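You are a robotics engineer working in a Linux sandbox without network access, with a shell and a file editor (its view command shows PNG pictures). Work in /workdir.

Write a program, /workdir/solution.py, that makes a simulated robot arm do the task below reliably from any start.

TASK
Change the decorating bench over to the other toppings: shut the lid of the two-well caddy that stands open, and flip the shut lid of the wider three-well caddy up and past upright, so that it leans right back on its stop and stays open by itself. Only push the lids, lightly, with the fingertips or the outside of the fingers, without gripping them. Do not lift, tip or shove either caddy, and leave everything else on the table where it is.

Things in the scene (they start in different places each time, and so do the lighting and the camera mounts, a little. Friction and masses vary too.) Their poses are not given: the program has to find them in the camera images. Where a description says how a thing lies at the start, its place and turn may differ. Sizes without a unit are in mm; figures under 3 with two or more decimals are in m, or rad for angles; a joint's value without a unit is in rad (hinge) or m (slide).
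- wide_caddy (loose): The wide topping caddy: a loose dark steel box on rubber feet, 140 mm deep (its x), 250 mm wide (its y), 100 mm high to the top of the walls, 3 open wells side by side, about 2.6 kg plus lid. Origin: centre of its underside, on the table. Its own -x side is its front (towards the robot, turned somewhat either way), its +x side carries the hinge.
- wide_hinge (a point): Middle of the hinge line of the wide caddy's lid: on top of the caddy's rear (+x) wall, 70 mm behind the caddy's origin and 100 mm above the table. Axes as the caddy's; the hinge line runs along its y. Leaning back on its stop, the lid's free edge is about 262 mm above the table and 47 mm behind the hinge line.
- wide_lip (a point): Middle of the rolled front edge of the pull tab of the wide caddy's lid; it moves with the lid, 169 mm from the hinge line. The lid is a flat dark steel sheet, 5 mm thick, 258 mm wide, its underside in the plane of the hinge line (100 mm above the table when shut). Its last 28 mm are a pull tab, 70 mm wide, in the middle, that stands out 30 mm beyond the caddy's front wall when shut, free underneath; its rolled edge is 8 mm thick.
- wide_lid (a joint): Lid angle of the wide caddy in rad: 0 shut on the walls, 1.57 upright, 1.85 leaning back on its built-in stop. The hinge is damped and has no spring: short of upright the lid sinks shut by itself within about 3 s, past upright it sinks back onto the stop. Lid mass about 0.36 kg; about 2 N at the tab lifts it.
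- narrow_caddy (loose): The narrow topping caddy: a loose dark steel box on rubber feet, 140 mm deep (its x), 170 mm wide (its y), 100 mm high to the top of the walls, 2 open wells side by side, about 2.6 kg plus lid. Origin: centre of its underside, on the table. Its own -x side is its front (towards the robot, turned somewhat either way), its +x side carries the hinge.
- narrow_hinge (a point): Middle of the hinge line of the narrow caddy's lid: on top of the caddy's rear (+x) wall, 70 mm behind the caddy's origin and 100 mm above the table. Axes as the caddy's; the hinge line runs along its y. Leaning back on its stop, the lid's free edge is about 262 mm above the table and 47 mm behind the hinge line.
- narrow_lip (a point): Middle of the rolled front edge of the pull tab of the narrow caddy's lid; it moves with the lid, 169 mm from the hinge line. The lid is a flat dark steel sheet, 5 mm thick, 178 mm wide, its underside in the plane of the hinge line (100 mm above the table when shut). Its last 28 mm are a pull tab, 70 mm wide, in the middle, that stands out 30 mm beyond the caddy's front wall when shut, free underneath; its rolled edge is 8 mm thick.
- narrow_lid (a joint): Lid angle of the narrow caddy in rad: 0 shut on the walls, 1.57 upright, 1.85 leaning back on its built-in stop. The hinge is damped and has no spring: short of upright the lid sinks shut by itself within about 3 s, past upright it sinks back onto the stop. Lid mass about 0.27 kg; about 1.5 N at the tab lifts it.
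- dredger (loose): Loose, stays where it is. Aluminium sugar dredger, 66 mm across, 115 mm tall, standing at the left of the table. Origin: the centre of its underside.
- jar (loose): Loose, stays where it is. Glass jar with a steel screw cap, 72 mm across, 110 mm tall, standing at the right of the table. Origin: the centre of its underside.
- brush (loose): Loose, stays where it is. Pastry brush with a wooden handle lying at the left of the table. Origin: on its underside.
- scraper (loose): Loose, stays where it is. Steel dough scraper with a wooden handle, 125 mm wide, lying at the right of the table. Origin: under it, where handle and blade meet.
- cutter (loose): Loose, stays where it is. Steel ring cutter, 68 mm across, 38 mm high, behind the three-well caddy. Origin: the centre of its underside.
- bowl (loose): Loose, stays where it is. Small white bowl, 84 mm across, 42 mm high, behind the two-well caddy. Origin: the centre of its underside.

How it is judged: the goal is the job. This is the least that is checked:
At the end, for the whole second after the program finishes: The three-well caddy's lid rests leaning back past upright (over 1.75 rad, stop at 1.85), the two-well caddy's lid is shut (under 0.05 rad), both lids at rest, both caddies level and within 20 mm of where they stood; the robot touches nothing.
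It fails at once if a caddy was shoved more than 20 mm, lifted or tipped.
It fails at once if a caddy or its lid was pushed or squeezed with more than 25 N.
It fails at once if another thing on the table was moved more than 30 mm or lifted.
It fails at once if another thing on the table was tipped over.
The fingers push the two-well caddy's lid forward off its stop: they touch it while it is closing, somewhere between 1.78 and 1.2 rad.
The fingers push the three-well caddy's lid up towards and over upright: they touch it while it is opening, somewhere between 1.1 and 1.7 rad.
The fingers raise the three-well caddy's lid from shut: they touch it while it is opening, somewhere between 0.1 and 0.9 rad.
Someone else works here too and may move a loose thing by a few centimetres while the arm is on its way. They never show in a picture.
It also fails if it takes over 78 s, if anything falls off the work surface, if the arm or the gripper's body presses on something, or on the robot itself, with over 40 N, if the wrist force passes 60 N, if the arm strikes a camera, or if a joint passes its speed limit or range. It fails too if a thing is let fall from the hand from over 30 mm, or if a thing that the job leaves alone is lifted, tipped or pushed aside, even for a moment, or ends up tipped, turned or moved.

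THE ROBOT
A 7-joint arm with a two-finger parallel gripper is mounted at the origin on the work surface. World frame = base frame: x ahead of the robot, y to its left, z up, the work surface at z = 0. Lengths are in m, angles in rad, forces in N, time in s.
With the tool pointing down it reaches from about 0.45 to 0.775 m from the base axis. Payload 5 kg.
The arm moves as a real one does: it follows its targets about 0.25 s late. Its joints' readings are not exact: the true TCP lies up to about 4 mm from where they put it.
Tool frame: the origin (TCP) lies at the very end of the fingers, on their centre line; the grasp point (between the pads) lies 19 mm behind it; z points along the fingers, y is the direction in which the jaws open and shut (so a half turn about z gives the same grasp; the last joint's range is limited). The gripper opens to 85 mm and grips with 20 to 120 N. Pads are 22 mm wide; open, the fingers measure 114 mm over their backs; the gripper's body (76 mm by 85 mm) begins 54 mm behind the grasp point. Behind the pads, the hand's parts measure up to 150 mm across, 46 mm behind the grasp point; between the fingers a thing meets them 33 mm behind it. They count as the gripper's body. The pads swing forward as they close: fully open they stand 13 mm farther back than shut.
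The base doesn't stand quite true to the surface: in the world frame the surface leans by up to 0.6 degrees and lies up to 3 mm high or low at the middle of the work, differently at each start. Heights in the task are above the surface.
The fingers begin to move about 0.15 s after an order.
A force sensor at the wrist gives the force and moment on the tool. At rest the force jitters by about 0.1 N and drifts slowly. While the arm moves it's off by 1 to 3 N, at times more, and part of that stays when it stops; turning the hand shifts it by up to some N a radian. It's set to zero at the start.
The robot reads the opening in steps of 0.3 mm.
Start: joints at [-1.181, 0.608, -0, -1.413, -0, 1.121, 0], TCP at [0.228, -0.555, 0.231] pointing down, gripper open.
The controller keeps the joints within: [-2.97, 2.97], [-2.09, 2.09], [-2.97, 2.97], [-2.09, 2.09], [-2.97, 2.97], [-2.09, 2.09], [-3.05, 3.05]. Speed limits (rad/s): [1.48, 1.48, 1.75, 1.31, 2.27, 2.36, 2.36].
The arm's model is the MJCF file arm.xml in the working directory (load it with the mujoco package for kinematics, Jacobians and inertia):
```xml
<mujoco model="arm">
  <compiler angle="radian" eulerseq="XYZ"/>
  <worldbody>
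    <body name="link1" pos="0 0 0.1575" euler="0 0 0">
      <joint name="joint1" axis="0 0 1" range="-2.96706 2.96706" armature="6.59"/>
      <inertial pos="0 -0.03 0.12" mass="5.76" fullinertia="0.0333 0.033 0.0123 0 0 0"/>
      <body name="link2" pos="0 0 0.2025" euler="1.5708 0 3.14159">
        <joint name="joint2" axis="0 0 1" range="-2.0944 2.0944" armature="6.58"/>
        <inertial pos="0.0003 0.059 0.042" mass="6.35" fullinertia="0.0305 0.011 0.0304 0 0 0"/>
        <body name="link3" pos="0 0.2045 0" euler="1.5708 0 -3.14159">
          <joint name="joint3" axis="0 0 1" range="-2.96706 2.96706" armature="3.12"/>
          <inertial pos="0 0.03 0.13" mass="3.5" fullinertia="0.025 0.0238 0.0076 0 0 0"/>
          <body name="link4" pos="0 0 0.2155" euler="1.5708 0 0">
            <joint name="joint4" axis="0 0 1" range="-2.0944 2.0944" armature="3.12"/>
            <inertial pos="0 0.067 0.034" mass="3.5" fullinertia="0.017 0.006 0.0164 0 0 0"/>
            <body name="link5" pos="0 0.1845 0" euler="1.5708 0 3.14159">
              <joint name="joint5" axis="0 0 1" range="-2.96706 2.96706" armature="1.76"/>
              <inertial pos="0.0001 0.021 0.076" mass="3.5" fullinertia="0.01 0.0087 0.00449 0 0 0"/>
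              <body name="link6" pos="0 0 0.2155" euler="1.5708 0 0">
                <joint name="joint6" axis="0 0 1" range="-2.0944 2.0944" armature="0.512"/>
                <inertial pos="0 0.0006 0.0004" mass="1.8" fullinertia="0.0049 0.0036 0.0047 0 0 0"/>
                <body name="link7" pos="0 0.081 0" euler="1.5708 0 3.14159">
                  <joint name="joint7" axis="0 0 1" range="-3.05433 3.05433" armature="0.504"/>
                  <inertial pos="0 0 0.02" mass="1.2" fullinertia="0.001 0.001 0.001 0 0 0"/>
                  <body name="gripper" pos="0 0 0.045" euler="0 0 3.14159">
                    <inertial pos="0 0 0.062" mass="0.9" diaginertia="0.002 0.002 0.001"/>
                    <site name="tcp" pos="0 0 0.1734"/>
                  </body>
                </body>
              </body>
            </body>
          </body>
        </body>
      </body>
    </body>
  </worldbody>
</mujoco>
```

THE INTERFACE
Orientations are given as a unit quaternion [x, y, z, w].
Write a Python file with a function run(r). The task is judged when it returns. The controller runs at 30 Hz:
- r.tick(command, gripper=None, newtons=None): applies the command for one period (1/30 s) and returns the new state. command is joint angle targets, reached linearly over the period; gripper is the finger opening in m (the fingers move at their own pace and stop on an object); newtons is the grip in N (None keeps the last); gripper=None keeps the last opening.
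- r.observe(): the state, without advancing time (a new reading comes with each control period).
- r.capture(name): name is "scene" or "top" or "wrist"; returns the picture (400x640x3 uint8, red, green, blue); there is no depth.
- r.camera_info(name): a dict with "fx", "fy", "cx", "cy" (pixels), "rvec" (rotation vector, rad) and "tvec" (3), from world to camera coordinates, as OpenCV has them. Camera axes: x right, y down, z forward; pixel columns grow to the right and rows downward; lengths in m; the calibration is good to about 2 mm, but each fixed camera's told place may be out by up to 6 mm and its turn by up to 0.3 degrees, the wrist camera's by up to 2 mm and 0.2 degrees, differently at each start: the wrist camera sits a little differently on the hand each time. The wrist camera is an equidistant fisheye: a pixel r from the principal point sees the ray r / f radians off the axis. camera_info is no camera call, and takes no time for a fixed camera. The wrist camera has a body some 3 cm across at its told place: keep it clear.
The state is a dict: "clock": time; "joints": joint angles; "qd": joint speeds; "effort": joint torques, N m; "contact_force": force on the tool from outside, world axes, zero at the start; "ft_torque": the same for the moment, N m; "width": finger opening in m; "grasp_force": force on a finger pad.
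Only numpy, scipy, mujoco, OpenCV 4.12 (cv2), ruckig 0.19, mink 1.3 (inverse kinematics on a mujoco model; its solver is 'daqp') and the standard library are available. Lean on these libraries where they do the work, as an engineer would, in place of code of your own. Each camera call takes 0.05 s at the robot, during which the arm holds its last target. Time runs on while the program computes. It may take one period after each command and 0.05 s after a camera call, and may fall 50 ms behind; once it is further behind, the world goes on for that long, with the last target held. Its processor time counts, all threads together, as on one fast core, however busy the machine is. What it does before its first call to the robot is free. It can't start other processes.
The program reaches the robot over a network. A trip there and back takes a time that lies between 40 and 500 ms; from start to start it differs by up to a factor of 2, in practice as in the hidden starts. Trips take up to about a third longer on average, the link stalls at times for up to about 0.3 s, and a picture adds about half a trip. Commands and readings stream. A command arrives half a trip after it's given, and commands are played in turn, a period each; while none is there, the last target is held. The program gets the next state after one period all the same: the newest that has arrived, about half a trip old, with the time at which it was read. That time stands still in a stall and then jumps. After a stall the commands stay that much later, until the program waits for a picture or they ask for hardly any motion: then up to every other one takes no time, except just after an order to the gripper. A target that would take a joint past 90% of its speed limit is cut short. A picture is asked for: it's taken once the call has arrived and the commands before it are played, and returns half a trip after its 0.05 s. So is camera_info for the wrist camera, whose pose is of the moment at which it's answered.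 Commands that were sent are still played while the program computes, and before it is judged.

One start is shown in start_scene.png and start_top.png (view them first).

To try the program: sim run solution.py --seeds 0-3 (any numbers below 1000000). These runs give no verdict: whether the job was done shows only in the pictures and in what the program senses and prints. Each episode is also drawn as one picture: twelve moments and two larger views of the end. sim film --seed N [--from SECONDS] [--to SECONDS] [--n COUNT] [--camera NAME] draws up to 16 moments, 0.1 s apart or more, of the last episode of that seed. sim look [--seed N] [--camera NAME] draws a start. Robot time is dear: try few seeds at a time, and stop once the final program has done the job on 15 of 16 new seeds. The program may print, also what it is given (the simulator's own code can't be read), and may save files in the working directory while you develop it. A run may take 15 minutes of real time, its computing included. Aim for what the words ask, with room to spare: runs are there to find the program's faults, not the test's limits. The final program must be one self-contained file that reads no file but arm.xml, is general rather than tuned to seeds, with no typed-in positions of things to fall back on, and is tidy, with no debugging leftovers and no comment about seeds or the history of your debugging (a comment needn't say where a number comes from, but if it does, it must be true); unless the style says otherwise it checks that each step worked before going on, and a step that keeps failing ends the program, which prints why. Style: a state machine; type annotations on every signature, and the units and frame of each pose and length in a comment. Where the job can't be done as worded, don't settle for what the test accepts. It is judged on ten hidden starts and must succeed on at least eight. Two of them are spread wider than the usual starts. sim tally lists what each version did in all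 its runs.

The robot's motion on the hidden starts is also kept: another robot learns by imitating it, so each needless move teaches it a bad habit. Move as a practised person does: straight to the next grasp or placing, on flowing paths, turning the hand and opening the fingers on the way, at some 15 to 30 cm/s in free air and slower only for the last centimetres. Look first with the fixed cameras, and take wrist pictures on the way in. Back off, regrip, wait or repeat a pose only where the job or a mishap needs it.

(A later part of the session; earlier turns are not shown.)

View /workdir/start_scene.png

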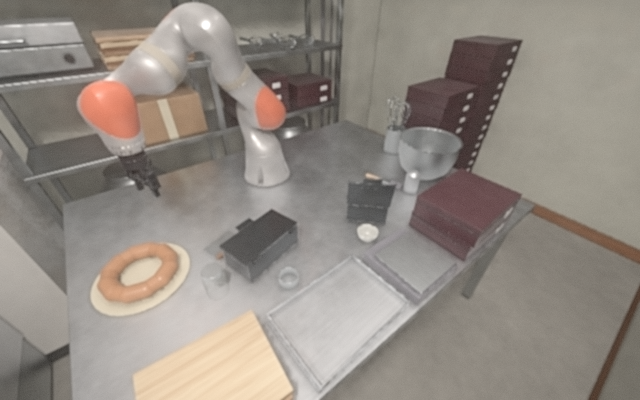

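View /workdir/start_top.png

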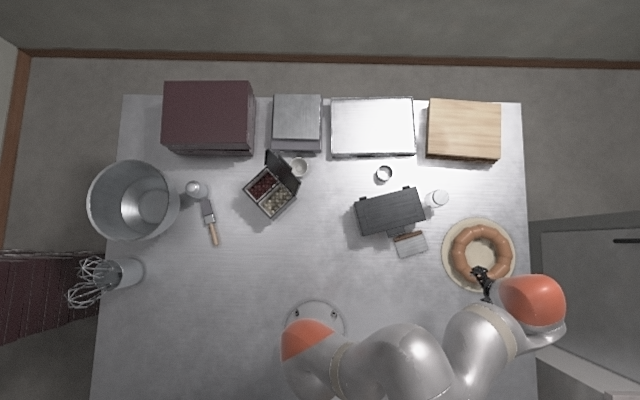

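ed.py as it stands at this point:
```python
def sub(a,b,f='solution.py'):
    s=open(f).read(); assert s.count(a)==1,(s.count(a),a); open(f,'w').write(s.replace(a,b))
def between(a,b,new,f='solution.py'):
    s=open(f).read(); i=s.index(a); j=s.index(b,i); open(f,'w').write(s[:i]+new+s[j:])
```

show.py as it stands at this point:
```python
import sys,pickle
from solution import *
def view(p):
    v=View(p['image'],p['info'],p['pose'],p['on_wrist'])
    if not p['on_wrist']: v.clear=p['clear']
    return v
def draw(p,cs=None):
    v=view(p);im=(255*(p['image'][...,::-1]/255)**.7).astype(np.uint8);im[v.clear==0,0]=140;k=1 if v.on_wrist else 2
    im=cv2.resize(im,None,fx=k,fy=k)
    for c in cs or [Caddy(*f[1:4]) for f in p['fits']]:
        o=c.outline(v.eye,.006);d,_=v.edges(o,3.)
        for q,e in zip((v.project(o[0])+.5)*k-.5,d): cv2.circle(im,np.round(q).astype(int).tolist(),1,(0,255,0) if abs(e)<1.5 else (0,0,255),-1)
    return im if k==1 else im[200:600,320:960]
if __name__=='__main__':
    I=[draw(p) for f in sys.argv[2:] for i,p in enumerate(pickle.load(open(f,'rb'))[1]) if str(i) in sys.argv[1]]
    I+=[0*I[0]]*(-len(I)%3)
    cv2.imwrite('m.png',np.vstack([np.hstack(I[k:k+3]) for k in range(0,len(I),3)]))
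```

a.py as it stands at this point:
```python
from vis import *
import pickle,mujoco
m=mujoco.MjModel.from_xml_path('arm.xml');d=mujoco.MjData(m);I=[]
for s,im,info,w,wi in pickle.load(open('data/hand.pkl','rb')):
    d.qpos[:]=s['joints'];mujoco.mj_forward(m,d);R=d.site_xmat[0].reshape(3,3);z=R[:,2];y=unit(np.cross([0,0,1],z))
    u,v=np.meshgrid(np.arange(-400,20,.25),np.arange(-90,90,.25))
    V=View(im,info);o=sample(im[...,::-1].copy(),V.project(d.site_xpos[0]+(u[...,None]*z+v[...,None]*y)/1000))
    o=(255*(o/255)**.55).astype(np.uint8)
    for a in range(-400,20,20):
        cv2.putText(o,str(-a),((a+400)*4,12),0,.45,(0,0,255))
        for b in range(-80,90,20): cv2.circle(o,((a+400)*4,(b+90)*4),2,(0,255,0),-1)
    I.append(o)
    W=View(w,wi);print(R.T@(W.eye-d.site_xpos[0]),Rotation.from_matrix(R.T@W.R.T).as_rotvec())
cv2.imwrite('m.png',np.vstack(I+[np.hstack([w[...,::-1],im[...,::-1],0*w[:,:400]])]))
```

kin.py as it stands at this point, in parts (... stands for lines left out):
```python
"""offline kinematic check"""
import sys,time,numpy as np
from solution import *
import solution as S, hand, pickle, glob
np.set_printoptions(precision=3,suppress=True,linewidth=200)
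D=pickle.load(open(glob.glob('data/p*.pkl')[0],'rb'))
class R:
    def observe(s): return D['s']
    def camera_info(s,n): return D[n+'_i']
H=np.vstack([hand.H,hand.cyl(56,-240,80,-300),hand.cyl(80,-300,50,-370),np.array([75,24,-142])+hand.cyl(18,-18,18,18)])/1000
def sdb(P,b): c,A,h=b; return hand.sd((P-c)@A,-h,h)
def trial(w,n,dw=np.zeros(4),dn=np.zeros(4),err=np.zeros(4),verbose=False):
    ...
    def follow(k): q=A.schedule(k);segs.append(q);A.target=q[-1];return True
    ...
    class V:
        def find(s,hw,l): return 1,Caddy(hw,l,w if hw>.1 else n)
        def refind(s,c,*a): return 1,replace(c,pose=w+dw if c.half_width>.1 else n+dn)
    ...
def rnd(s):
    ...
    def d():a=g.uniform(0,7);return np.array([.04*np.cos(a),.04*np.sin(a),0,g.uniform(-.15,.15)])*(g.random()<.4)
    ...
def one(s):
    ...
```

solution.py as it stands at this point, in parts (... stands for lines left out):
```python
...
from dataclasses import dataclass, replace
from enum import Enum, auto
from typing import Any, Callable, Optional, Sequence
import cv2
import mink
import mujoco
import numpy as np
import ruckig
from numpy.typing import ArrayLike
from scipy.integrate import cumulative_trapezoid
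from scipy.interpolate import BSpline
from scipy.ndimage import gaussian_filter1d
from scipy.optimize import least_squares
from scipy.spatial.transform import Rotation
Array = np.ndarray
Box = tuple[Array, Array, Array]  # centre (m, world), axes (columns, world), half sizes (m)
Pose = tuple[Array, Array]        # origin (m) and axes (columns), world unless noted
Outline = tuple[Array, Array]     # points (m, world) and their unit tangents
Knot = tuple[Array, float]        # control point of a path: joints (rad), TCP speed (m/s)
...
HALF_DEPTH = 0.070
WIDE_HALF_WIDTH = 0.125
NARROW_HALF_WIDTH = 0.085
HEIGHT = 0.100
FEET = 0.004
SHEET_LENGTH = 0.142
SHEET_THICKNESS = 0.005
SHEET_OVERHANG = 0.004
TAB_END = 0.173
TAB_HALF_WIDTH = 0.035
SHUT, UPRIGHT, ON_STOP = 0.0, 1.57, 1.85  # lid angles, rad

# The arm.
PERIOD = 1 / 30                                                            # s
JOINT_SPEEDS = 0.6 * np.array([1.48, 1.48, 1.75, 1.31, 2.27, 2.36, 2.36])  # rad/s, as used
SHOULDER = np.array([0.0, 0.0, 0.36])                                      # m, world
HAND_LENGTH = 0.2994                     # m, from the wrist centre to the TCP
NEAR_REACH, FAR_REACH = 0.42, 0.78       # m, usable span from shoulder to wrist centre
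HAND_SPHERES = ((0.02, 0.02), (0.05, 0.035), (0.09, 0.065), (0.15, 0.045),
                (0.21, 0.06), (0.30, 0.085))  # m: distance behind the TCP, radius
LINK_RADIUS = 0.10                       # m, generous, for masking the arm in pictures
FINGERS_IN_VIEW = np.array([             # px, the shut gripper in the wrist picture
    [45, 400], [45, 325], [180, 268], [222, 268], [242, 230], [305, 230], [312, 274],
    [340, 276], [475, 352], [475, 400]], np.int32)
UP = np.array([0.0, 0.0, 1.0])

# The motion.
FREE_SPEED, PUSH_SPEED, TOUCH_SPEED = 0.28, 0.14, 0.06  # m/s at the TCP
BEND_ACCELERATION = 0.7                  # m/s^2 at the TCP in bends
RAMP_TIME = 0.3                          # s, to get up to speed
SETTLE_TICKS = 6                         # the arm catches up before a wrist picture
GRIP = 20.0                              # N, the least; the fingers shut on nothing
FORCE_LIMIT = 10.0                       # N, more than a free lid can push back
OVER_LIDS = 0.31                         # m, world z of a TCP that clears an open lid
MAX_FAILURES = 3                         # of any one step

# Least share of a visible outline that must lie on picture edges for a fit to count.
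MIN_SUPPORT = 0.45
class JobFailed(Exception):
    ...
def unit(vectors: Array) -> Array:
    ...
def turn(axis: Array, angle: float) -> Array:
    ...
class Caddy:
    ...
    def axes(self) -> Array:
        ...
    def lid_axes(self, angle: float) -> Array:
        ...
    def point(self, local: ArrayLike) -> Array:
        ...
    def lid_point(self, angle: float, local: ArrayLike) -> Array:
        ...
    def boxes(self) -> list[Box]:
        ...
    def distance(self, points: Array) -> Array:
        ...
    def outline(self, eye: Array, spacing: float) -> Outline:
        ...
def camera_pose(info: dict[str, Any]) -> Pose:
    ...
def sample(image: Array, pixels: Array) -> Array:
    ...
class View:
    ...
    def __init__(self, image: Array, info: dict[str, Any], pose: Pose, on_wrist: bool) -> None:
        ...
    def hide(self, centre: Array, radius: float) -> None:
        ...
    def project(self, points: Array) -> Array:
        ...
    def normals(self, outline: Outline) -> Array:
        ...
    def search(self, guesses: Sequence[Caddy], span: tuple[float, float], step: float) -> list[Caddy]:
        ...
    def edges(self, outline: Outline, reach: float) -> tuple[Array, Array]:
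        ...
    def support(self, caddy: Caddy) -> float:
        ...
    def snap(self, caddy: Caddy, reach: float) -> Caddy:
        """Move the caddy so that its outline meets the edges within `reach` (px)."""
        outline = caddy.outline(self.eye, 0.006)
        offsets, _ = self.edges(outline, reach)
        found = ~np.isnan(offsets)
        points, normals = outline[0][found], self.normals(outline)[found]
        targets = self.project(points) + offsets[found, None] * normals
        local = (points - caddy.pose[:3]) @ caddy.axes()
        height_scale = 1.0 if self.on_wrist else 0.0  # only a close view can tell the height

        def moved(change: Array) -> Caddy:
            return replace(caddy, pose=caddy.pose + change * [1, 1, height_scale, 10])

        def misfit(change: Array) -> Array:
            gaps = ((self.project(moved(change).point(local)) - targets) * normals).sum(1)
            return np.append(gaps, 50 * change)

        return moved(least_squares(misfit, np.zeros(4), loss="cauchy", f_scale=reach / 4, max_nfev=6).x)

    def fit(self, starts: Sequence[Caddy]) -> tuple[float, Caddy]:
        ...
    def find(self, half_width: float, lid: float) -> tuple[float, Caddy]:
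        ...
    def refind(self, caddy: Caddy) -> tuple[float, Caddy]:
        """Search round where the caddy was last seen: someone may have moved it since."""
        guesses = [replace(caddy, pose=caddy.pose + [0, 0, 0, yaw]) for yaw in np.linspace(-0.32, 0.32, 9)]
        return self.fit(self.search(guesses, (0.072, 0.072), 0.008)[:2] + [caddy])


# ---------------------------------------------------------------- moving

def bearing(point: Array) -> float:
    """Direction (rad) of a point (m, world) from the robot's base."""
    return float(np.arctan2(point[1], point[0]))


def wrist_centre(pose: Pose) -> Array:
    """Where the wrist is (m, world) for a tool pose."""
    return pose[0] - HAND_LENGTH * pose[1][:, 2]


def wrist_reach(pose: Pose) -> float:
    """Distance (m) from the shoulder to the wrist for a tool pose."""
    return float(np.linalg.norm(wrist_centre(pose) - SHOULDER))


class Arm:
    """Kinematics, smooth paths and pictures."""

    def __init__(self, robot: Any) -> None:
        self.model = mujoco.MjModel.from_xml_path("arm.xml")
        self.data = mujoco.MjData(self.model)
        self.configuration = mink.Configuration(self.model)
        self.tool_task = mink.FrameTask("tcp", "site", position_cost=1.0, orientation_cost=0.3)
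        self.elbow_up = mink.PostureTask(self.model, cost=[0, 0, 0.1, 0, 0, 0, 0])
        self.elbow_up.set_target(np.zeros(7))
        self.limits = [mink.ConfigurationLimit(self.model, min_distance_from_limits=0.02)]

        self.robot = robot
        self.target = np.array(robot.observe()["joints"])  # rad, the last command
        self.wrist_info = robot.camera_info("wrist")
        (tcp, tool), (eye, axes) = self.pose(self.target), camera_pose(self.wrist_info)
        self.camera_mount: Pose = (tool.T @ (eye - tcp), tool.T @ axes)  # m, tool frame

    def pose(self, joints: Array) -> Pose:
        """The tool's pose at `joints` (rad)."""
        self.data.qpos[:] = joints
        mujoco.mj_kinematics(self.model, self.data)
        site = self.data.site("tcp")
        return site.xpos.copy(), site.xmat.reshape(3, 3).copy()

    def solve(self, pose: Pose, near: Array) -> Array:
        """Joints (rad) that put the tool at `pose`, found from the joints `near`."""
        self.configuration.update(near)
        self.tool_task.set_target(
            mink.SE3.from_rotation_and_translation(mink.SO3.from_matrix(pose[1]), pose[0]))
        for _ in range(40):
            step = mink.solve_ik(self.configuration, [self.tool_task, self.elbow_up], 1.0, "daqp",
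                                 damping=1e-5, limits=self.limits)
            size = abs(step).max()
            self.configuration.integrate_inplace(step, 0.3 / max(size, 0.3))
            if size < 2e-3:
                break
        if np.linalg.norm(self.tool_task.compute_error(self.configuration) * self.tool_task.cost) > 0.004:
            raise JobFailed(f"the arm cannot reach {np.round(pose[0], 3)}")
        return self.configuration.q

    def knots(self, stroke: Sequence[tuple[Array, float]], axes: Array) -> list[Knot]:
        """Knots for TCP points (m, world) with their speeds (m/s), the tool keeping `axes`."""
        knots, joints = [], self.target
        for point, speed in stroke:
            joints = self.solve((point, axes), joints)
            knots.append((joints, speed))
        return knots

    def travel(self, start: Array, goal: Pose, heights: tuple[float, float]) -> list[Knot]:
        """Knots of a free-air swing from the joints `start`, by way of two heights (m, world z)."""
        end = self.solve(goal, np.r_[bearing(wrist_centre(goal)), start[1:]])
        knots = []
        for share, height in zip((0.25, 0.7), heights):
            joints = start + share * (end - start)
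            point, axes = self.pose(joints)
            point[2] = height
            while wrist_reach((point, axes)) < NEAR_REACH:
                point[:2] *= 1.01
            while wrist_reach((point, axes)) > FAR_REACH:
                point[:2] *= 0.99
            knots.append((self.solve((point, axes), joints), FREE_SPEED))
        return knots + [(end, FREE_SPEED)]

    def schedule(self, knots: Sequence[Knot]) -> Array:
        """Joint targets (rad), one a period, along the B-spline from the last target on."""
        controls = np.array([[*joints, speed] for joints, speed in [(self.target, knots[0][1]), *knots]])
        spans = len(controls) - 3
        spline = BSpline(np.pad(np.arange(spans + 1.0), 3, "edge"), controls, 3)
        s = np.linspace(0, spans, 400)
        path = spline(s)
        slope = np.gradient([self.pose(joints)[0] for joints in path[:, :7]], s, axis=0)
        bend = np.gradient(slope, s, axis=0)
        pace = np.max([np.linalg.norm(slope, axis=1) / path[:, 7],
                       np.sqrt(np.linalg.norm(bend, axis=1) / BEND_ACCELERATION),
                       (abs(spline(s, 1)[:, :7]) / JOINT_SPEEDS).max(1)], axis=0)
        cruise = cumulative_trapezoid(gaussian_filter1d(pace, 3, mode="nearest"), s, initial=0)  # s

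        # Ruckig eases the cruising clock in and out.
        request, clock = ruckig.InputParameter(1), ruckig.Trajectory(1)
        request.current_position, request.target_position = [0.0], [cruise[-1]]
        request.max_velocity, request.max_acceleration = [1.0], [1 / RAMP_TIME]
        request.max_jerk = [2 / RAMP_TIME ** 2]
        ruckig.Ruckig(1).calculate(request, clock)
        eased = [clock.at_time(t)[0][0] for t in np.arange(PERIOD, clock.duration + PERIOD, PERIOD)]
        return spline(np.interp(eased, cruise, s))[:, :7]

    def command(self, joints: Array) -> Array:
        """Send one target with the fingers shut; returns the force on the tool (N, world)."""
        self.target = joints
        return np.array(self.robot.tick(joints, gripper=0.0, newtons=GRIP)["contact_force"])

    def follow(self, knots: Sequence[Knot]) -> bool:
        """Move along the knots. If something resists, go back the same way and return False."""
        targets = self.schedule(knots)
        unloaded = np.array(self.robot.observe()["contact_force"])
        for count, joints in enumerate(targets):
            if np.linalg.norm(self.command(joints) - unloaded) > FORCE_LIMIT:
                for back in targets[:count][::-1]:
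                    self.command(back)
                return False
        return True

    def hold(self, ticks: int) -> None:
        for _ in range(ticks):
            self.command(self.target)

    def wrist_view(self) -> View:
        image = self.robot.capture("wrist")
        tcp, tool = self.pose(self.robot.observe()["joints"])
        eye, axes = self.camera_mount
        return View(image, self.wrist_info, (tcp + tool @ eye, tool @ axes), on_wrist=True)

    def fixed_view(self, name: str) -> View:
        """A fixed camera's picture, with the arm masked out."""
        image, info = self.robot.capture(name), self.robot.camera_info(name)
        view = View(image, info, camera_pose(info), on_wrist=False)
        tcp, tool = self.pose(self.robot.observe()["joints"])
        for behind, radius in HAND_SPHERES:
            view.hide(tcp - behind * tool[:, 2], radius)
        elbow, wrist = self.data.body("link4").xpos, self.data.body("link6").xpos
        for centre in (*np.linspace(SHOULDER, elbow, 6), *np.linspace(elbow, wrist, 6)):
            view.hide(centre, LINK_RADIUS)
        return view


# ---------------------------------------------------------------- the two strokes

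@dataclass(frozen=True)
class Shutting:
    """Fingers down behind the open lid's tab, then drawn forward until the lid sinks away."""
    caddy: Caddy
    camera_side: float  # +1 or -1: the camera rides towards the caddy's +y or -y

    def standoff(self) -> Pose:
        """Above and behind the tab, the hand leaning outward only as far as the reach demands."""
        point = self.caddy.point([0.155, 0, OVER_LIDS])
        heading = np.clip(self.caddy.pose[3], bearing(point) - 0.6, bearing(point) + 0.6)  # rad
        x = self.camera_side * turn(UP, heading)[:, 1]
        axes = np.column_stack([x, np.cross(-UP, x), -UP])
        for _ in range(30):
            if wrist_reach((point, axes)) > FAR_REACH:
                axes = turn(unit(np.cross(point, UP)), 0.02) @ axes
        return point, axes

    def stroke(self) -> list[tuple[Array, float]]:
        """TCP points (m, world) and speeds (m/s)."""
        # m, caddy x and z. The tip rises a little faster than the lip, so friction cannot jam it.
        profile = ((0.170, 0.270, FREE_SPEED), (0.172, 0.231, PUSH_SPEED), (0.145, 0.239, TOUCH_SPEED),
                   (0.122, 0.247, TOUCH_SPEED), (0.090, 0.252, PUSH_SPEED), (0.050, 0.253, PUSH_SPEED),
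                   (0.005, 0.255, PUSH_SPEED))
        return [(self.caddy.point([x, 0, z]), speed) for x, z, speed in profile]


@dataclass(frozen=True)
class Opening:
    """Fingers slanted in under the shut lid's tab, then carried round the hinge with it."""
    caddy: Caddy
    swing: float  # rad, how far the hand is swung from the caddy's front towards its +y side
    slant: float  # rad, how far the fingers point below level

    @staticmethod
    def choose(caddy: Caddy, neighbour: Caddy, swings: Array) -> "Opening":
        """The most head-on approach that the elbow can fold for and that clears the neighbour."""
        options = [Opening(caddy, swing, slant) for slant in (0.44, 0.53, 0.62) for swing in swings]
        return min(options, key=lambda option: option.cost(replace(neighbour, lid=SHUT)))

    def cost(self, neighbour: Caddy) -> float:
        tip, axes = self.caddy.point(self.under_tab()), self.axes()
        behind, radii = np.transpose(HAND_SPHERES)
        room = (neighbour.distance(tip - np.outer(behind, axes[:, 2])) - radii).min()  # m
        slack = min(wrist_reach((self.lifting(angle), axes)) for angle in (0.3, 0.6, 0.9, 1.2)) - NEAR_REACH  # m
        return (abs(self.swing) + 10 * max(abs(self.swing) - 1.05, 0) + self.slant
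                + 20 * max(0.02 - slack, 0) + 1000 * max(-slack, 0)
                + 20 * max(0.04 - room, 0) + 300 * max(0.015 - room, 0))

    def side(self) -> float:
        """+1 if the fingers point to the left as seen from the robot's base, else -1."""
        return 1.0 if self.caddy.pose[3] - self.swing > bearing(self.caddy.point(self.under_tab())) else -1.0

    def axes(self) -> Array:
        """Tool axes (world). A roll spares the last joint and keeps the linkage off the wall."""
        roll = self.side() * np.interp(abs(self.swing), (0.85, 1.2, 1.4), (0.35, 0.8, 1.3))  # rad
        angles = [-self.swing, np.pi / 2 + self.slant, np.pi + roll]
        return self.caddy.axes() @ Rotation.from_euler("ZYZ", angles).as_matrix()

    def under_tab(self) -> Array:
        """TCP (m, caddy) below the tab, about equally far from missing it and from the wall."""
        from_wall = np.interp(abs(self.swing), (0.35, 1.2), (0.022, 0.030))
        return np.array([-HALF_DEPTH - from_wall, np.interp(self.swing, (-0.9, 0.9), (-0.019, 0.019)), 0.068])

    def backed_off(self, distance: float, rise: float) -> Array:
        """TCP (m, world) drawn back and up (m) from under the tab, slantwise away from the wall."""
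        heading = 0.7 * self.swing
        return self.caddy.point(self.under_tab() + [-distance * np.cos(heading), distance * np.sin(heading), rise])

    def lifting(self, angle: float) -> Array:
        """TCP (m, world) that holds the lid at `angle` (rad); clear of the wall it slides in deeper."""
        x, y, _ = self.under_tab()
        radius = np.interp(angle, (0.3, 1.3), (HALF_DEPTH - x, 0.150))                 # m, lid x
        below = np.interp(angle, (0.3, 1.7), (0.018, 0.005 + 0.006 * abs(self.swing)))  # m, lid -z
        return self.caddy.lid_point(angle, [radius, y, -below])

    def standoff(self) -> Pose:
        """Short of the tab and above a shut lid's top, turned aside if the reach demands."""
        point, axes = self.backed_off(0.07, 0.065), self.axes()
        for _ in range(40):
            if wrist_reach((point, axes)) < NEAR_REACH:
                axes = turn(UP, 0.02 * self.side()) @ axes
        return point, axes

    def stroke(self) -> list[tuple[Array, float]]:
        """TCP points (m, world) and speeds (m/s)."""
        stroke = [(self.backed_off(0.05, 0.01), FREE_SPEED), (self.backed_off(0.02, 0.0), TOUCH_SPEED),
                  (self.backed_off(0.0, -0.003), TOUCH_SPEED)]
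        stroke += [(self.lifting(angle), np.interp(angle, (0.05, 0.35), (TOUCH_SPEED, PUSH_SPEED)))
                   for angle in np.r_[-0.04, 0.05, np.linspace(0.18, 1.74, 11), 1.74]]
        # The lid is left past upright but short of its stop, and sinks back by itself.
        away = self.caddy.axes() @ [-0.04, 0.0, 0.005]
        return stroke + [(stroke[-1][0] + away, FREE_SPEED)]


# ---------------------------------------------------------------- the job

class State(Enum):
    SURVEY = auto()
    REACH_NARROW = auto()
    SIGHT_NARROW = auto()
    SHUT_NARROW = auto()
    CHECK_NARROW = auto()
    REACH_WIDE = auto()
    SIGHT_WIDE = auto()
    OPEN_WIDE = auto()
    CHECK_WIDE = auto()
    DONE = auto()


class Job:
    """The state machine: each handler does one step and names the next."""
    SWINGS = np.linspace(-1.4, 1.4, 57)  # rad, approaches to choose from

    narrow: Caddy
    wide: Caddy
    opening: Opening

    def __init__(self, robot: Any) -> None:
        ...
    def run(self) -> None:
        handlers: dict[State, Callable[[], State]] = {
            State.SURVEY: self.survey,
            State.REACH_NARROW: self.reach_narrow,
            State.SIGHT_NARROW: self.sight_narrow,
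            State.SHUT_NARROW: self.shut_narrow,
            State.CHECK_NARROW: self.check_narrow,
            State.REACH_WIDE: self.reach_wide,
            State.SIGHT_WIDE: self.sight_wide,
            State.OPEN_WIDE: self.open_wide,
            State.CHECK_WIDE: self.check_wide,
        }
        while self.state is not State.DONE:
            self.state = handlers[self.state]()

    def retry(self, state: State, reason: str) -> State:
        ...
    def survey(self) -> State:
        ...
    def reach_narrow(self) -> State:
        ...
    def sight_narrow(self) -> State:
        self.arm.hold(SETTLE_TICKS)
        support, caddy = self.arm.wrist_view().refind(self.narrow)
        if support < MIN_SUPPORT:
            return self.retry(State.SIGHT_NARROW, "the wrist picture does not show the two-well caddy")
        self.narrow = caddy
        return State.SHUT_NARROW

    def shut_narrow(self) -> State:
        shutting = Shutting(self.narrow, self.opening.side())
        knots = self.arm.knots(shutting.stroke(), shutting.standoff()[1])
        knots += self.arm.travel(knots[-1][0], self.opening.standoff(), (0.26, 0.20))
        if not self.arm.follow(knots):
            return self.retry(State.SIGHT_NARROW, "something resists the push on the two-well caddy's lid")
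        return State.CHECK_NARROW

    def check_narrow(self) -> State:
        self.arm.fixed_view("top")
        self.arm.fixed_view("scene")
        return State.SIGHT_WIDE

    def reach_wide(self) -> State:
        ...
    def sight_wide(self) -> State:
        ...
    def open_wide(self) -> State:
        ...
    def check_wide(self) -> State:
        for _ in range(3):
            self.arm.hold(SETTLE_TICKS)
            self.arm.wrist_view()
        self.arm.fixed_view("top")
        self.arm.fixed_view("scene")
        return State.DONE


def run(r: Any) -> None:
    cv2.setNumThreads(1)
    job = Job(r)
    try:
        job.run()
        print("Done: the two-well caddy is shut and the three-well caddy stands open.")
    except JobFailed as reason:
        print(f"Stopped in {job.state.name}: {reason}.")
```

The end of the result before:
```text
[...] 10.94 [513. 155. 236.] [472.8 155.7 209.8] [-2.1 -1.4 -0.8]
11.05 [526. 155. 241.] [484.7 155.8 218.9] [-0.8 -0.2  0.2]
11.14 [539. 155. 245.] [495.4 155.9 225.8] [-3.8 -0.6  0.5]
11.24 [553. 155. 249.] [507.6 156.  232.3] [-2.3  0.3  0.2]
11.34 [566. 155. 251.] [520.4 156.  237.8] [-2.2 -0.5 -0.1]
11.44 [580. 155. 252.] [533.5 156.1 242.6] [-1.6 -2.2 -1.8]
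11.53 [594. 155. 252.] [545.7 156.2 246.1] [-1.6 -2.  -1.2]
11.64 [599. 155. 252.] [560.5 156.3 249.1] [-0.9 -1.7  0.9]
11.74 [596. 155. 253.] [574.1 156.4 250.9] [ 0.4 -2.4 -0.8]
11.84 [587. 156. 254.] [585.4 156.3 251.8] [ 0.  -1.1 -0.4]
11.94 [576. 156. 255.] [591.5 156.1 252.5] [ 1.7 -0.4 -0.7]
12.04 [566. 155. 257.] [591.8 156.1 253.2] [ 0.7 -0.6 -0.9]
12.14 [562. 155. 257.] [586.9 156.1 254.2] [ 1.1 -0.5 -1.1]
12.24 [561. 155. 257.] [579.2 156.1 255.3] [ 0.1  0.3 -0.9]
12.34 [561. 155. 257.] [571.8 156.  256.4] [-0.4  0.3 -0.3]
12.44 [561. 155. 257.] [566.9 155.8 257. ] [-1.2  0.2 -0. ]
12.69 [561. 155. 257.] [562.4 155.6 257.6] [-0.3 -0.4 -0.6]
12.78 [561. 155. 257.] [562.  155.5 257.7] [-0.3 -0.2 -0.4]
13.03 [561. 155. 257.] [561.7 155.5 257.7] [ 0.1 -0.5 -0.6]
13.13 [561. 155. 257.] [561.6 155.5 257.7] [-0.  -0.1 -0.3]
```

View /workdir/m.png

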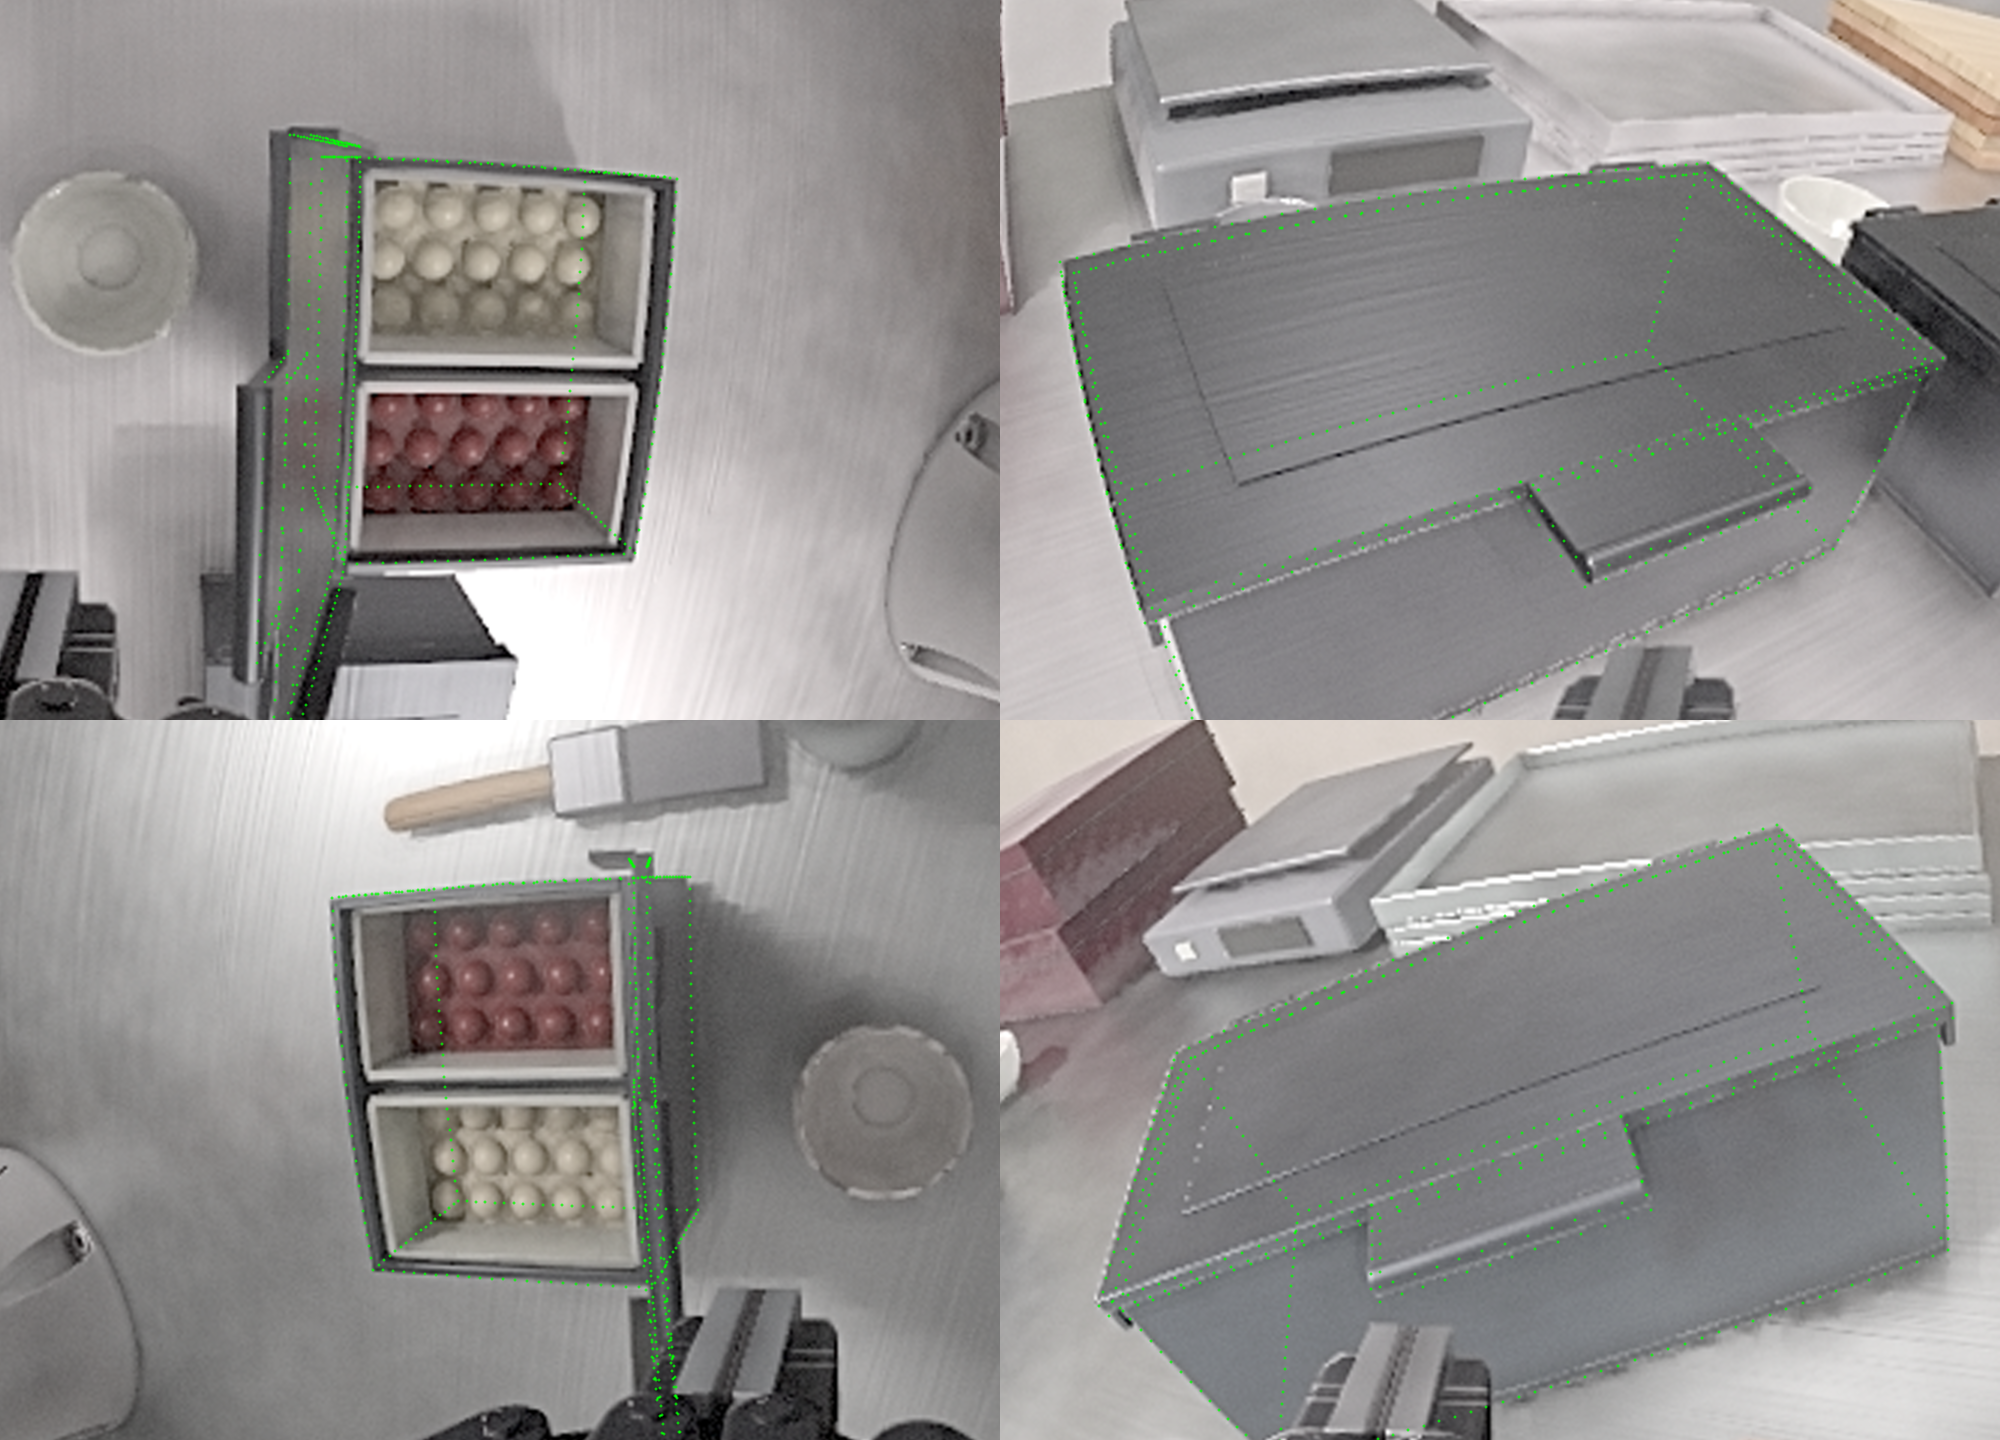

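```bash
cd /workdir; python - <<'E'
from ed import *
sub('''        height_scale = 1.0 if self.on_wrist else 0.0  # only a close view can tell the height
''','''        # Only the close, slanting view of a shut caddy tells its height well.
        scales = np.array([1.0, 1.0, self.on_wrist and caddy.lid == SHUT, 10.0])
''')
sub("change * [1, 1, height_scale, 10]","change * scales")
sub('''[:2] + [caddy])
''','''[:2] + [caddy])

    def lid_is_shut(self, caddy: Caddy) -> Optional[bool]:
        """Whether the lid looks shut rather than open; None if this view cannot tell."""
        shut, opened = (self.refind(replace(caddy, lid=lid))[0] for lid in (SHUT, ON_STOP))
        if max(shut, opened) < MIN_SUPPORT or abs(shut - opened) < 0.1:
            return None
        return shut > opened

    def raised_lid(self, caddy: Caddy) -> Optional[float]:
        """Angle (rad) of the lid of a caddy whose place is known; None if it is not seen raised."""
        guesses = [replace(caddy, lid=lid) for lid in np.arange(1.2, 1.96, 0.025)]
        support, seen = self.fit(self.search(guesses, (0.0, 0.0), 0.006)[:1])
        return seen.lid if support >= MIN_SUPPORT else None
''')
sub('''        tcp, tool = self.pose(self.robot.observe()["joints"])
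        eye, axes''','''        state = self.robot.observe()
        tcp, tool = self.pose(state["joints"] - PICTURE_AGE * state["qd"])
        eye, axes''')
sub('''GRIP = 20.0''','''PICTURE_AGE = 0.06                       # s, roughly, of a picture against the next reading
GRIP = 20.0''')
sub('''        for count, joints in enumerate(targets):
            if np.linalg.norm(self.command(joints) - unloaded) > FORCE_LIMIT:
''','''        load = np.zeros(3)  # N, world, smoothed
        for count, joints in enumerate(targets):
            load += 0.5 * (self.command(joints) - unloaded - load)
            if np.linalg.norm(load) > FORCE_LIMIT:
''')
sub("    CHECK_WIDE = auto()\n","    CHECK_WIDE = auto()\n    LAST_LOOK = auto()\n")
sub("self.check_wide,\n","self.check_wide,\n            State.LAST_LOOK: self.last_look,\n")
between("    def check_narrow","def run(r: Any)",'''    def narrow_is_shut(self) -> Optional[bool]:
        """The verdict of the first fixed camera that can tell; None if neither can."""
        for name in ("top", "scene"):
            verdict = self.arm.fixed_view(name).lid_is_shut(self.narrow)
            if verdict is not None:
                return verdict
        return None

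    def check_narrow(self) -> State:
        """A lid that is hidden or still sinking is left to the last look."""
        self.seen_shut = self.narrow_is_shut()
        if self.seen_shut is False:
            return self.retry(State.REACH_NARROW, "the two-well caddy's lid is still open")
        return State.SIGHT_WIDE

    def reach_wide(self) -> State:
        if not self.arm.follow(self.arm.travel(self.arm.target, self.opening.standoff(), (OVER_LIDS, 0.25))):
            return self.retry(State.REACH_WIDE, "the way to the three-well caddy is blocked")
        return State.SIGHT_WIDE

    def sight_wide(self) -> State:
        support, caddy = self.arm.wrist_view().refind(self.wide)
        if support < MIN_SUPPORT:
            return self.retry(State.SIGHT_WIDE, "the wrist picture does not show the three-well caddy")
        self.wide = caddy
        self.opening = Opening.choose(caddy, self.narrow, self.SWINGS[abs(self.SWINGS - self.opening.swing) < 0.5])
        return State.OPEN_WIDE

    def open_wide(self) -> State:
        if not self.arm.follow(self.arm.knots(self.opening.stroke(), self.opening.axes())):
            return self.retry(State.SIGHT_WIDE, "something resists the push on the three-well caddy's lid")
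        return State.CHECK_WIDE

    def check_wide(self) -> State:
        angle = self.arm.wrist_view().raised_lid(self.wide)
        if angle is not None and UPRIGHT < angle < NEARLY_ON_STOP:
            self.arm.hold(1.5)  # s, it is still sinking back
            angle = self.arm.wrist_view().raised_lid(self.wide)
        if angle is None and self.arm.fixed_view("top").lid_is_shut(self.wide) is False:
            angle = ON_STOP
        if angle is None or angle < NEARLY_ON_STOP:
            return self.retry(State.REACH_WIDE, "the three-well caddy's lid is not on its stop")
        return State.LAST_LOOK

    def last_look(self) -> State:
        verdict = self.seen_shut or self.narrow_is_shut()
        if verdict is None:
            return self.retry(State.LAST_LOOK, "no camera confirms that the two-well caddy's lid is shut")
        if not verdict:
            return self.retry(State.REACH_NARROW, "the two-well caddy's lid is still open")
        return State.DONE


''')
sub("    opening: Opening\n","    opening: Opening\n    seen_shut: Optional[bool]\n")
sub("        self.arm.hold(SETTLE_TICKS)\n","")
sub("SETTLE_TICKS = 6                         # the arm catches up before a wrist picture","SETTLE_TIME = 0.3                        # s, for the arm to catch up before a wrist picture")
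sub("# lid angles, rad\n","# lid angles, rad\nNEARLY_ON_STOP = 1.79                     # rad, as near as a picture can tell\n")
between("    def hold(","        image = self.robot.capture(\"wrist\")",'''    def hold(self, seconds: float) -> None:
        for _ in range(round(seconds / PERIOD)):
            self.command(self.target)

    def wrist_view(self) -> View:
        """A wrist picture, taken as the arm comes to rest."""
        self.hold(self.moved_at + SETTLE_TIME - self.robot.observe()["clock"])
''')
between("        for count, joints in enumerate(targets)","    def hold(",'''        free = True
        for count, joints in enumerate(targets):
            load += 0.5 * (self.command(joints) - unloaded - load)
            if np.linalg.norm(load) > FORCE_LIMIT:
                for back in targets[:count][::-1]:
                    self.command(back)
                free = False
                break
        self.moved_at = self.robot.observe()["clock"]
        return free

''')
sub("# rad, the last command\n","# rad, the last command\n        self.moved_at = 0.0                                # s, when the last path ended\n")
E
cat > a.py <<'E'
from show import *
import glob,time,kin
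for f in ('data/r2166251.pkl','data/r2166276.pkl'):
    P=pickle.load(open(f,'rb'))[1];N=Caddy(*P[0]['fits'][1][1:4]);W=Caddy(*P[4]['fits'][0][1:4])
    s,N=view(P[1]).refind(N);print(s,N.pose)
    for i in (0,2,3,8,9):
        v=view(P[i]);t=time.process_time();print(i,[round(v.refind(replace(c,lid=l))[0],2) for c in (N,W) for l in (0,1.85)],(time.process_time()-t)/4)
    print([view(P[i]).raised_lid(W) for i in (4,5,6,7)],view(P[5]).fit([replace(W,lid=1.85)]))
Ds=[pickle.load(open(f,'rb')) for f in sorted(glob.glob('data/p*.pkl'))]
info=dict(Ds[0]['top_i']); 
for k in('rvec','tvec'): info[k]=np.mean([D['top_i'][k] for D in Ds],0)
o=[]
for s in range(4,40):
    v=View(cv2.imread(f'looks/top_{s}.png')[...,::-1].copy(),info,camera_pose(info),False)
    w=v.find(.125,0);n=v.find(.085,1.85);o.append((round(w[0],2),round(n[0],2),v.lid_is_shut(w[1]),v.lid_is_shut(n[1])))
print(o)
for s in (77,141,98,59): print(kin.rnd(s),{k:round(float(v),3) for k,v in kin.one(s).items()})
E
OMP_NUM_THREADS=1 OPENBLAS_NUM_THREADS=1 python a.py;  cat solution.py rec.txt > dev.py; sim run dev.py --seeds 2-7
```

```text
0.6174496644295302 [ 0.464 -0.119  0.     0.014]
0 [0.5, 0.89, 0.77, 0.36] 0.06168791625
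2 [0.88, 0.38, 0.79, 0.38] 0.06195432850000002
3 [0.87, 0.56, 0.88, 0.48] 0.05662328050000004
8 [0.89, 0.37, 0.69, 0.69] 0.06339068399999997
9 [0.91, 0.64, 0.45, 0.83] 0.05384664
[None, np.float64(1.8249999999999977), np.float64(1.8249999999999977), np.float64(1.8499999999999976)] (0.8808290155440415, Caddy(half_width=0.125, lid=1.85, pose=array([ 0.513,  0.134,  0.003, -0.003])))
0.7631578947368421 [0.436 0.297 0.    0.255]
0 [0.42, 0.6, 0.93, 0.44] 0.05248960900000005
2 [0.63, 0.39, 0.93, 0.42] 0.051433128500000036
3 [0.71, 0.56, 0.74, 0.55] 0.050663536750000016
8 [0.63, 0.36, 0.51, 0.83] 0.050942895000000044
9 [0.72, 0.54, 0.46, 0.68] 0.0512177895
[None, np.float64(1.774999999999998), np.float64(1.7999999999999978), np.float64(1.7999999999999978)] (0.6346153846153846, Caddy(half_width=0.125, lid=1.85, pose=array([ 0.526, -0.266, -0.002,  0.553])))
[(0.68, 0.81, True, False), (0.79, 0.79, True, False), (0.81, 0.8, True, False), (0.78, 0.89, True, False), (0.95, 0.67, True, None), (0.82, 0.72, True, False), (0.92, 0.62, True, False), (0.75, 0.93, True, False), (0.85, 0.9, True, False), (0.89, 0.78, True, False), (0.85, 0.62, True, None), (0.87, 0.81, True, False), (0.86, 0.67, True, None), (0.94, 0.85, True, False), (0.92, 0.57, True, None), (0.84, 0.75, True, False), (0.75, 0.69, True, False), (0.83, 0.79, True, False), (0.75, 0.89, True, False), (0.86, 0.76, True, False), (0.74, 0.86, True, False), (0.86, 0.73, True, False), (0.84, 0.58, True, False), (0.81, 0.81, True, False), (0.84, 0.88, True, False), (0.87, 0.73, True, False), (0.91, 0.86, True, False), (0.65, 0.78, True, False), (0.91, 0.73, True, False), (0.8, 0.72, True, False), (0.9, 0.78, True, False), (0.82, 0.75, True, None), (0.87, 0.72, True, None), (0.92, 0.9, True, False), (0.86, 0.96, True, False), (0.89, 0.56, True, None)]
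(array([ 0.519, -0.128,  0.   , -0.298]), array([0.444, 0.189, 0.   , 0.542]), array([ 0.,  0.,  0., -0.]), array([ 0.023, -0.033,  0.   ,  0.031]), array([-0.001,  0.002,  0.003,  0.   ])) {'swing': 1.1, 'slant': 0.62, 'cl0': 0.044, 'cl1': 0.055, 'wall': 0.014, 'neigh': 0.0, 'sheet': 0.014, 'deepN': 0.088, 'deepW': 0.03, 'minN': 0.394, 'maxW': 1.746, 'drop': 0.0, 'qd': 0.584, 'qdd': 4.585, 'T': 11.767, 'q3': 0.0, 'q4': 2.065, 'q5': 1.195, 'q6': 1.344, 'q7': 2.194}
(array([ 0.6  , -0.061,  0.   , -0.574]), array([ 0.488,  0.248,  0.   , -0.208]), array([-0.,  0.,  0.,  0.]), array([ 0.017, -0.036,  0.   , -0.029]), array([ 0.002,  0.001, -0.002,  0.   ])) {'swing': 0.35, 'slant': 0.62, 'cl0': 0.045, 'cl1': 0.061, 'wall': 0.015, 'neigh': 0.0, 'sheet': 0.041, 'deepN': 0.022, 'deepW': 0.021, 'minN': 1.095, 'maxW': 1.72, 'drop': 0.0, 'qd': 0.6, 'qdd': 4.513, 'T': 11.767, 'q3': 0.0, 'q4': 2.043, 'q5': 1.561, 'q6': 1.411, 'q7': 2.486}
(array([ 0.573, -0.08 ,  0.   , -0.376]), array([ 0.397,  0.178,  0.   , -0.397]), array([ 0.038,  0.013,  0.   , -0.063]), array([ 0.019,  0.035,  0.   , -0.143]), array([-0.001, -0.   ,  0.003,  0.   ])) {'swing': -1.3, 'slant': 0.44, 'cl0': 0.049, 'cl1': 0.085, 'wall': 0.015, 'neigh': 0.152, 'sheet': 0.001, 'deepN': 0.026, 'deepW': 0.088, 'minN': 1.189, 'maxW': 1.749, 'drop': 0.0, 'qd': 0.6, 'qdd': 3.691, 'T': 11.733, 'q3': 0.0, 'q4': 2.059, 'q5': 1.563, 'q6': 1.262, 'q7': 1.932}
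(array([ 0.565, -0.089,  0.   , -0.462]), array([ 0.402,  0.177,  0.   , -0.269]), array([ 0.,  0.,  0., -0.]), array([ 0.028, -0.029,  0.   ,  0.047]), array([-0.003,  0.001,  0.003,  0.   ])) {'swing': -1.4, 'slant': 0.44, 'cl0': 0.041, 'cl1': 0.051, 'wall': 0.015, 'neigh': 0.101, 'sheet': 0.001, 'deepN': 0.026, 'deepW': 0.088, 'minN': 1.099, 'maxW': 1.751, 'drop': 0.0, 'qd': 0.6, 'qdd': 3.745, 'T': 11.6, 'q3': 0.0, 'q4': 2.064, 'q5': 1.389, 'q6': 1.288, 'q7': 1.683}
seed 2: ran (14.97 s, 0.82 s of it while the program computed)
  peaks (forces smoothed over 0.04 s; joint_speed as a share of its limit): {'wrist_N': 2.93, 'joint_speed': 0.6}
  printed:
    t0.30 fixed W lid 0.00 sup 0.87 [ 0.4926  0.2614  0.     -0.0811]
    t0.30 fixed N lid 1.85 sup 0.72 [ 0.4995 -0.1597  0.     -0.594 ]
    t3.70 wrist N lid 1.85 sup 0.72 [ 0.4954 -0.1574  0.     -0.6111]
    t8.64 fixed N lid 0.00 sup 0.83 [ 0.5017 -0.1592  0.     -0.5938]
    t8.64 fixed N lid 1.85 sup 0.33 [ 0.5    -0.1583  0.     -0.5499]
    t8.90 wrist W lid 0.00 sup 0.89 [ 0.4849  0.2615  0.0002 -0.0752]
    t13.59 wrist W lid 1.80 sup 0.65 [ 0.4876  0.2617  0.0002 -0.0795]
    Done: the two-well caddy is shut and the three-well caddy stands open.
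    data/r2172097.pkl
seed 3: ran (16.65 s, 0.79 s of it while the program computed)
  peaks (forces smoothed over 0.04 s; joint_speed as a share of its limit): {'wrist_N': 2.67, 'joint_speed': 0.6}
  printed:
    t0.17 fixed W lid 0.00 sup 0.77 [ 0.5131 -0.2651  0.     -0.2902]
    t0.17 fixed N lid 1.85 sup 0.76 [0.4    0.26   0.     0.0953]
    t5.22 wrist N lid 1.85 sup 0.85 [0.403  0.2653 0.     0.0731]
    t10.26 fixed N lid 0.00 sup 0.86 [0.4034 0.2589 0.     0.0604]
    t10.26 fixed N lid 1.85 sup 0.55 [0.4035 0.2616 0.     0.0536]
    t10.48 wrist W lid 0.00 sup 0.78 [ 0.5119 -0.2614 -0.0028 -0.2774]
    t15.32 wrist W lid 1.82 sup 0.63 [ 0.5114 -0.2613 -0.0028 -0.2605]
    Done: the two-well caddy is shut and the three-well caddy stands open.
    data/r2172092.pkl
seed 4: ran (14.59 s, 0.83 s of it while the program computed)
  peaks (forces smoothed over 0.04 s; joint_speed as a share of its limit): {'wrist_N': 2.74, 'joint_speed': 0.6}
  printed:
    t0.16 fixed W lid 0.00 sup 0.76 [ 0.4935  0.2327  0.     -0.0189]
    t0.16 fixed N lid 1.85 sup 0.89 [ 0.4551 -0.2094  0.     -0.4447]
    t3.38 wrist N lid 1.85 sup 0.68 [ 0.4568 -0.2062  0.     -0.4276]
    t8.38 fixed N lid 0.00 sup 0.82 [ 0.4549 -0.2083  0.     -0.4332]
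    t8.38 fixed N lid 1.85 sup 0.37 [ 0.4333 -0.1882  0.     -0.0786]
    t8.61 wrist W lid 0.00 sup 0.88 [0.4938 0.2351 0.0027 0.0215]
    t13.26 wrist W lid 1.87 sup 0.82 [ 0.4917  0.2335  0.0027 -0.0003]
    Done: the two-well caddy is shut and the three-well caddy stands open.
    data/r2172060.pkl
seed 5: ran (36.6 s, 1.48 s of it while the program computed)
  peaks (forces smoothed over 0.04 s; joint_speed as a share of its limit): {'wrist_N': 40.26, 'joint_speed': 0.6}
  printed:
    t0.38 fixed W lid 0.00 sup 0.77 [ 0.4817 -0.1977  0.     -0.3867]
    t0.38 fixed N lid 1.85 sup 0.75 [ 0.4328  0.3365  0.     -0.4255]
    t5.50 wrist N lid 1.85 sup 0.59 [ 0.4324  0.3366  0.     -0.4386]
    t10.81 fixed N lid 0.00 sup 0.80 [ 0.4349  0.3336  0.     -0.4651]
    t10.81 fixed N lid 1.85 sup 0.46 [ 0.4338  0.3373  0.     -0.4488]
    t11.05 wrist W lid 0.00 sup 0.71 [ 0.4851 -0.196  -0.0037 -0.3826]
    t15.74 wrist W lid 1.77 sup 0.36 [ 0.4853 -0.1958 -0.0037 -0.3744]
    t15.87 fixed W lid 0.00 sup 0.72 [ 0.4862 -0.2038 -0.0037 -0.3942]
    t15.87 fixed W lid 1.85 sup 0.79 [ 0.4809 -0.1988 -0.0037 -0.3826]
    CHECK_WIDE: the three-well caddy's lid is not on its stop; trying again
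    t17.99 wrist W lid 0.00 sup 0.51 [ 0.4892 -0.1928 -0.0158 -0.3791]
    t22.72 wrist W lid 1.90 sup 0.44 [ 0.4865 -0.1937 -0.0158 -0.3769]
    t22.86 fixed W lid 0.00 sup 0.79 [ 0.5573 -0.2285 -0.0158 -0.3798]
    t22.86 fixed W lid 1.85 sup 0.75 [ 0.484  -0.1997 -0.0158 -0.3877]
    CHECK_WIDE: the three-well caddy's lid is not on its stop; trying again
    t25.01 wrist W lid 0.00 sup 0.57 [ 0.5424 -0.1973 -0.018  -0.3782]
    OPEN_WIDE: something resists the push on the three-well caddy's lid; trying again
    t27.37 wrist W lid 0.00 sup 0.46 [ 0.5489 -0.193  -0.0164 -0.4322]
    OPEN_WIDE: something resists the push on the three-well caddy's lid; trying again
    t30.39 wrist W lid 0.00 sup 0.65 [ 0.5342 -0.1881 -0.0096 -0.4327]
    t35.17 wrist W lid 1.82 sup 0.58 [ 0.5341 -0.1885 -0.0096 -0.429 ]
    Done: the two-well caddy is shut and the three-well caddy stands open.
    data/r2172242.pkl
seed 6: ran (16.5 s, 0.84 s of it while the program computed)
  peaks (forces smoothed over 0.04 s; joint_speed as a share of its limit): {'wrist_N': 2.79, 'joint_speed': 0.6}
  printed:
    t0.14 fixed W lid 0.00 sup 0.87 [ 0.5162 -0.2841  0.     -0.0268]
    t0.14 fixed N lid 1.85 sup 0.69 [0.5347 0.1887 0.     0.2823]
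    t5.28 wrist N lid 1.85 sup 0.83 [0.5309 0.189  0.     0.2631]
    t10.17 fixed N lid 0.00 sup 0.73 [0.5308 0.1856 0.     0.2618]
    t10.17 fixed N lid 1.85 sup 0.49 [0.5418 0.192  0.     0.266 ]
    t10.44 wrist W lid 0.00 sup 0.86 [ 0.5157 -0.2797  0.001  -0.0341]
    t15.12 wrist W lid 1.85 sup 0.78 [ 0.5155 -0.2796  0.001  -0.0334]
    Done: the two-well caddy is shut and the three-well caddy stands open.
    data/r2172224.pkl
seed 7: ran (15.24 s, 0.87 s of it while the program computed)
  peaks (forces smoothed over 0.04 s; joint_speed as a share of its limit): {'wrist_N': 2.81, 'joint_speed': 0.54}
  printed:
    t0.17 fixed W lid 0.00 sup 0.87 [ 0.534 -0.114  0.    -0.415]
    t0.17 fixed N lid 1.85 sup 0.78 [0.5092 0.1797 0.     0.0987]
    t5.10 wrist N lid 1.85 sup 0.76 [0.5094 0.1828 0.     0.0926]
    t8.82 fixed N lid 0.00 sup 0.81 [0.512  0.1792 0.     0.0959]
    t8.82 fixed N lid 1.85 sup 0.58 [ 0.461   0.1859  0.     -0.1402]
    t9.12 wrist W lid 0.00 sup 0.82 [ 0.5369 -0.1106  0.     -0.4092]
    t13.83 wrist W lid 1.82 sup 0.70 [ 0.5372 -0.1113  0.     -0.4184]
    Done: the two-well caddy is shut and the three-well caddy stands open.
    data/r2172247.pkl
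seed 2 drawn, picture: /workdir/pics/film_13_2.png
seed 3 drawn, picture: /workdir/pics/film_13_3.png
seed 4 drawn, picture: /workdir/pics/film_13_4.png
seed 5 drawn, picture: /workdir/pics/film_13_5.png
seed 6 drawn, picture: /workdir/pics/film_13_6.png
seed 7 drawn, picture: /workdir/pics/film_13_7.png
6 run
```

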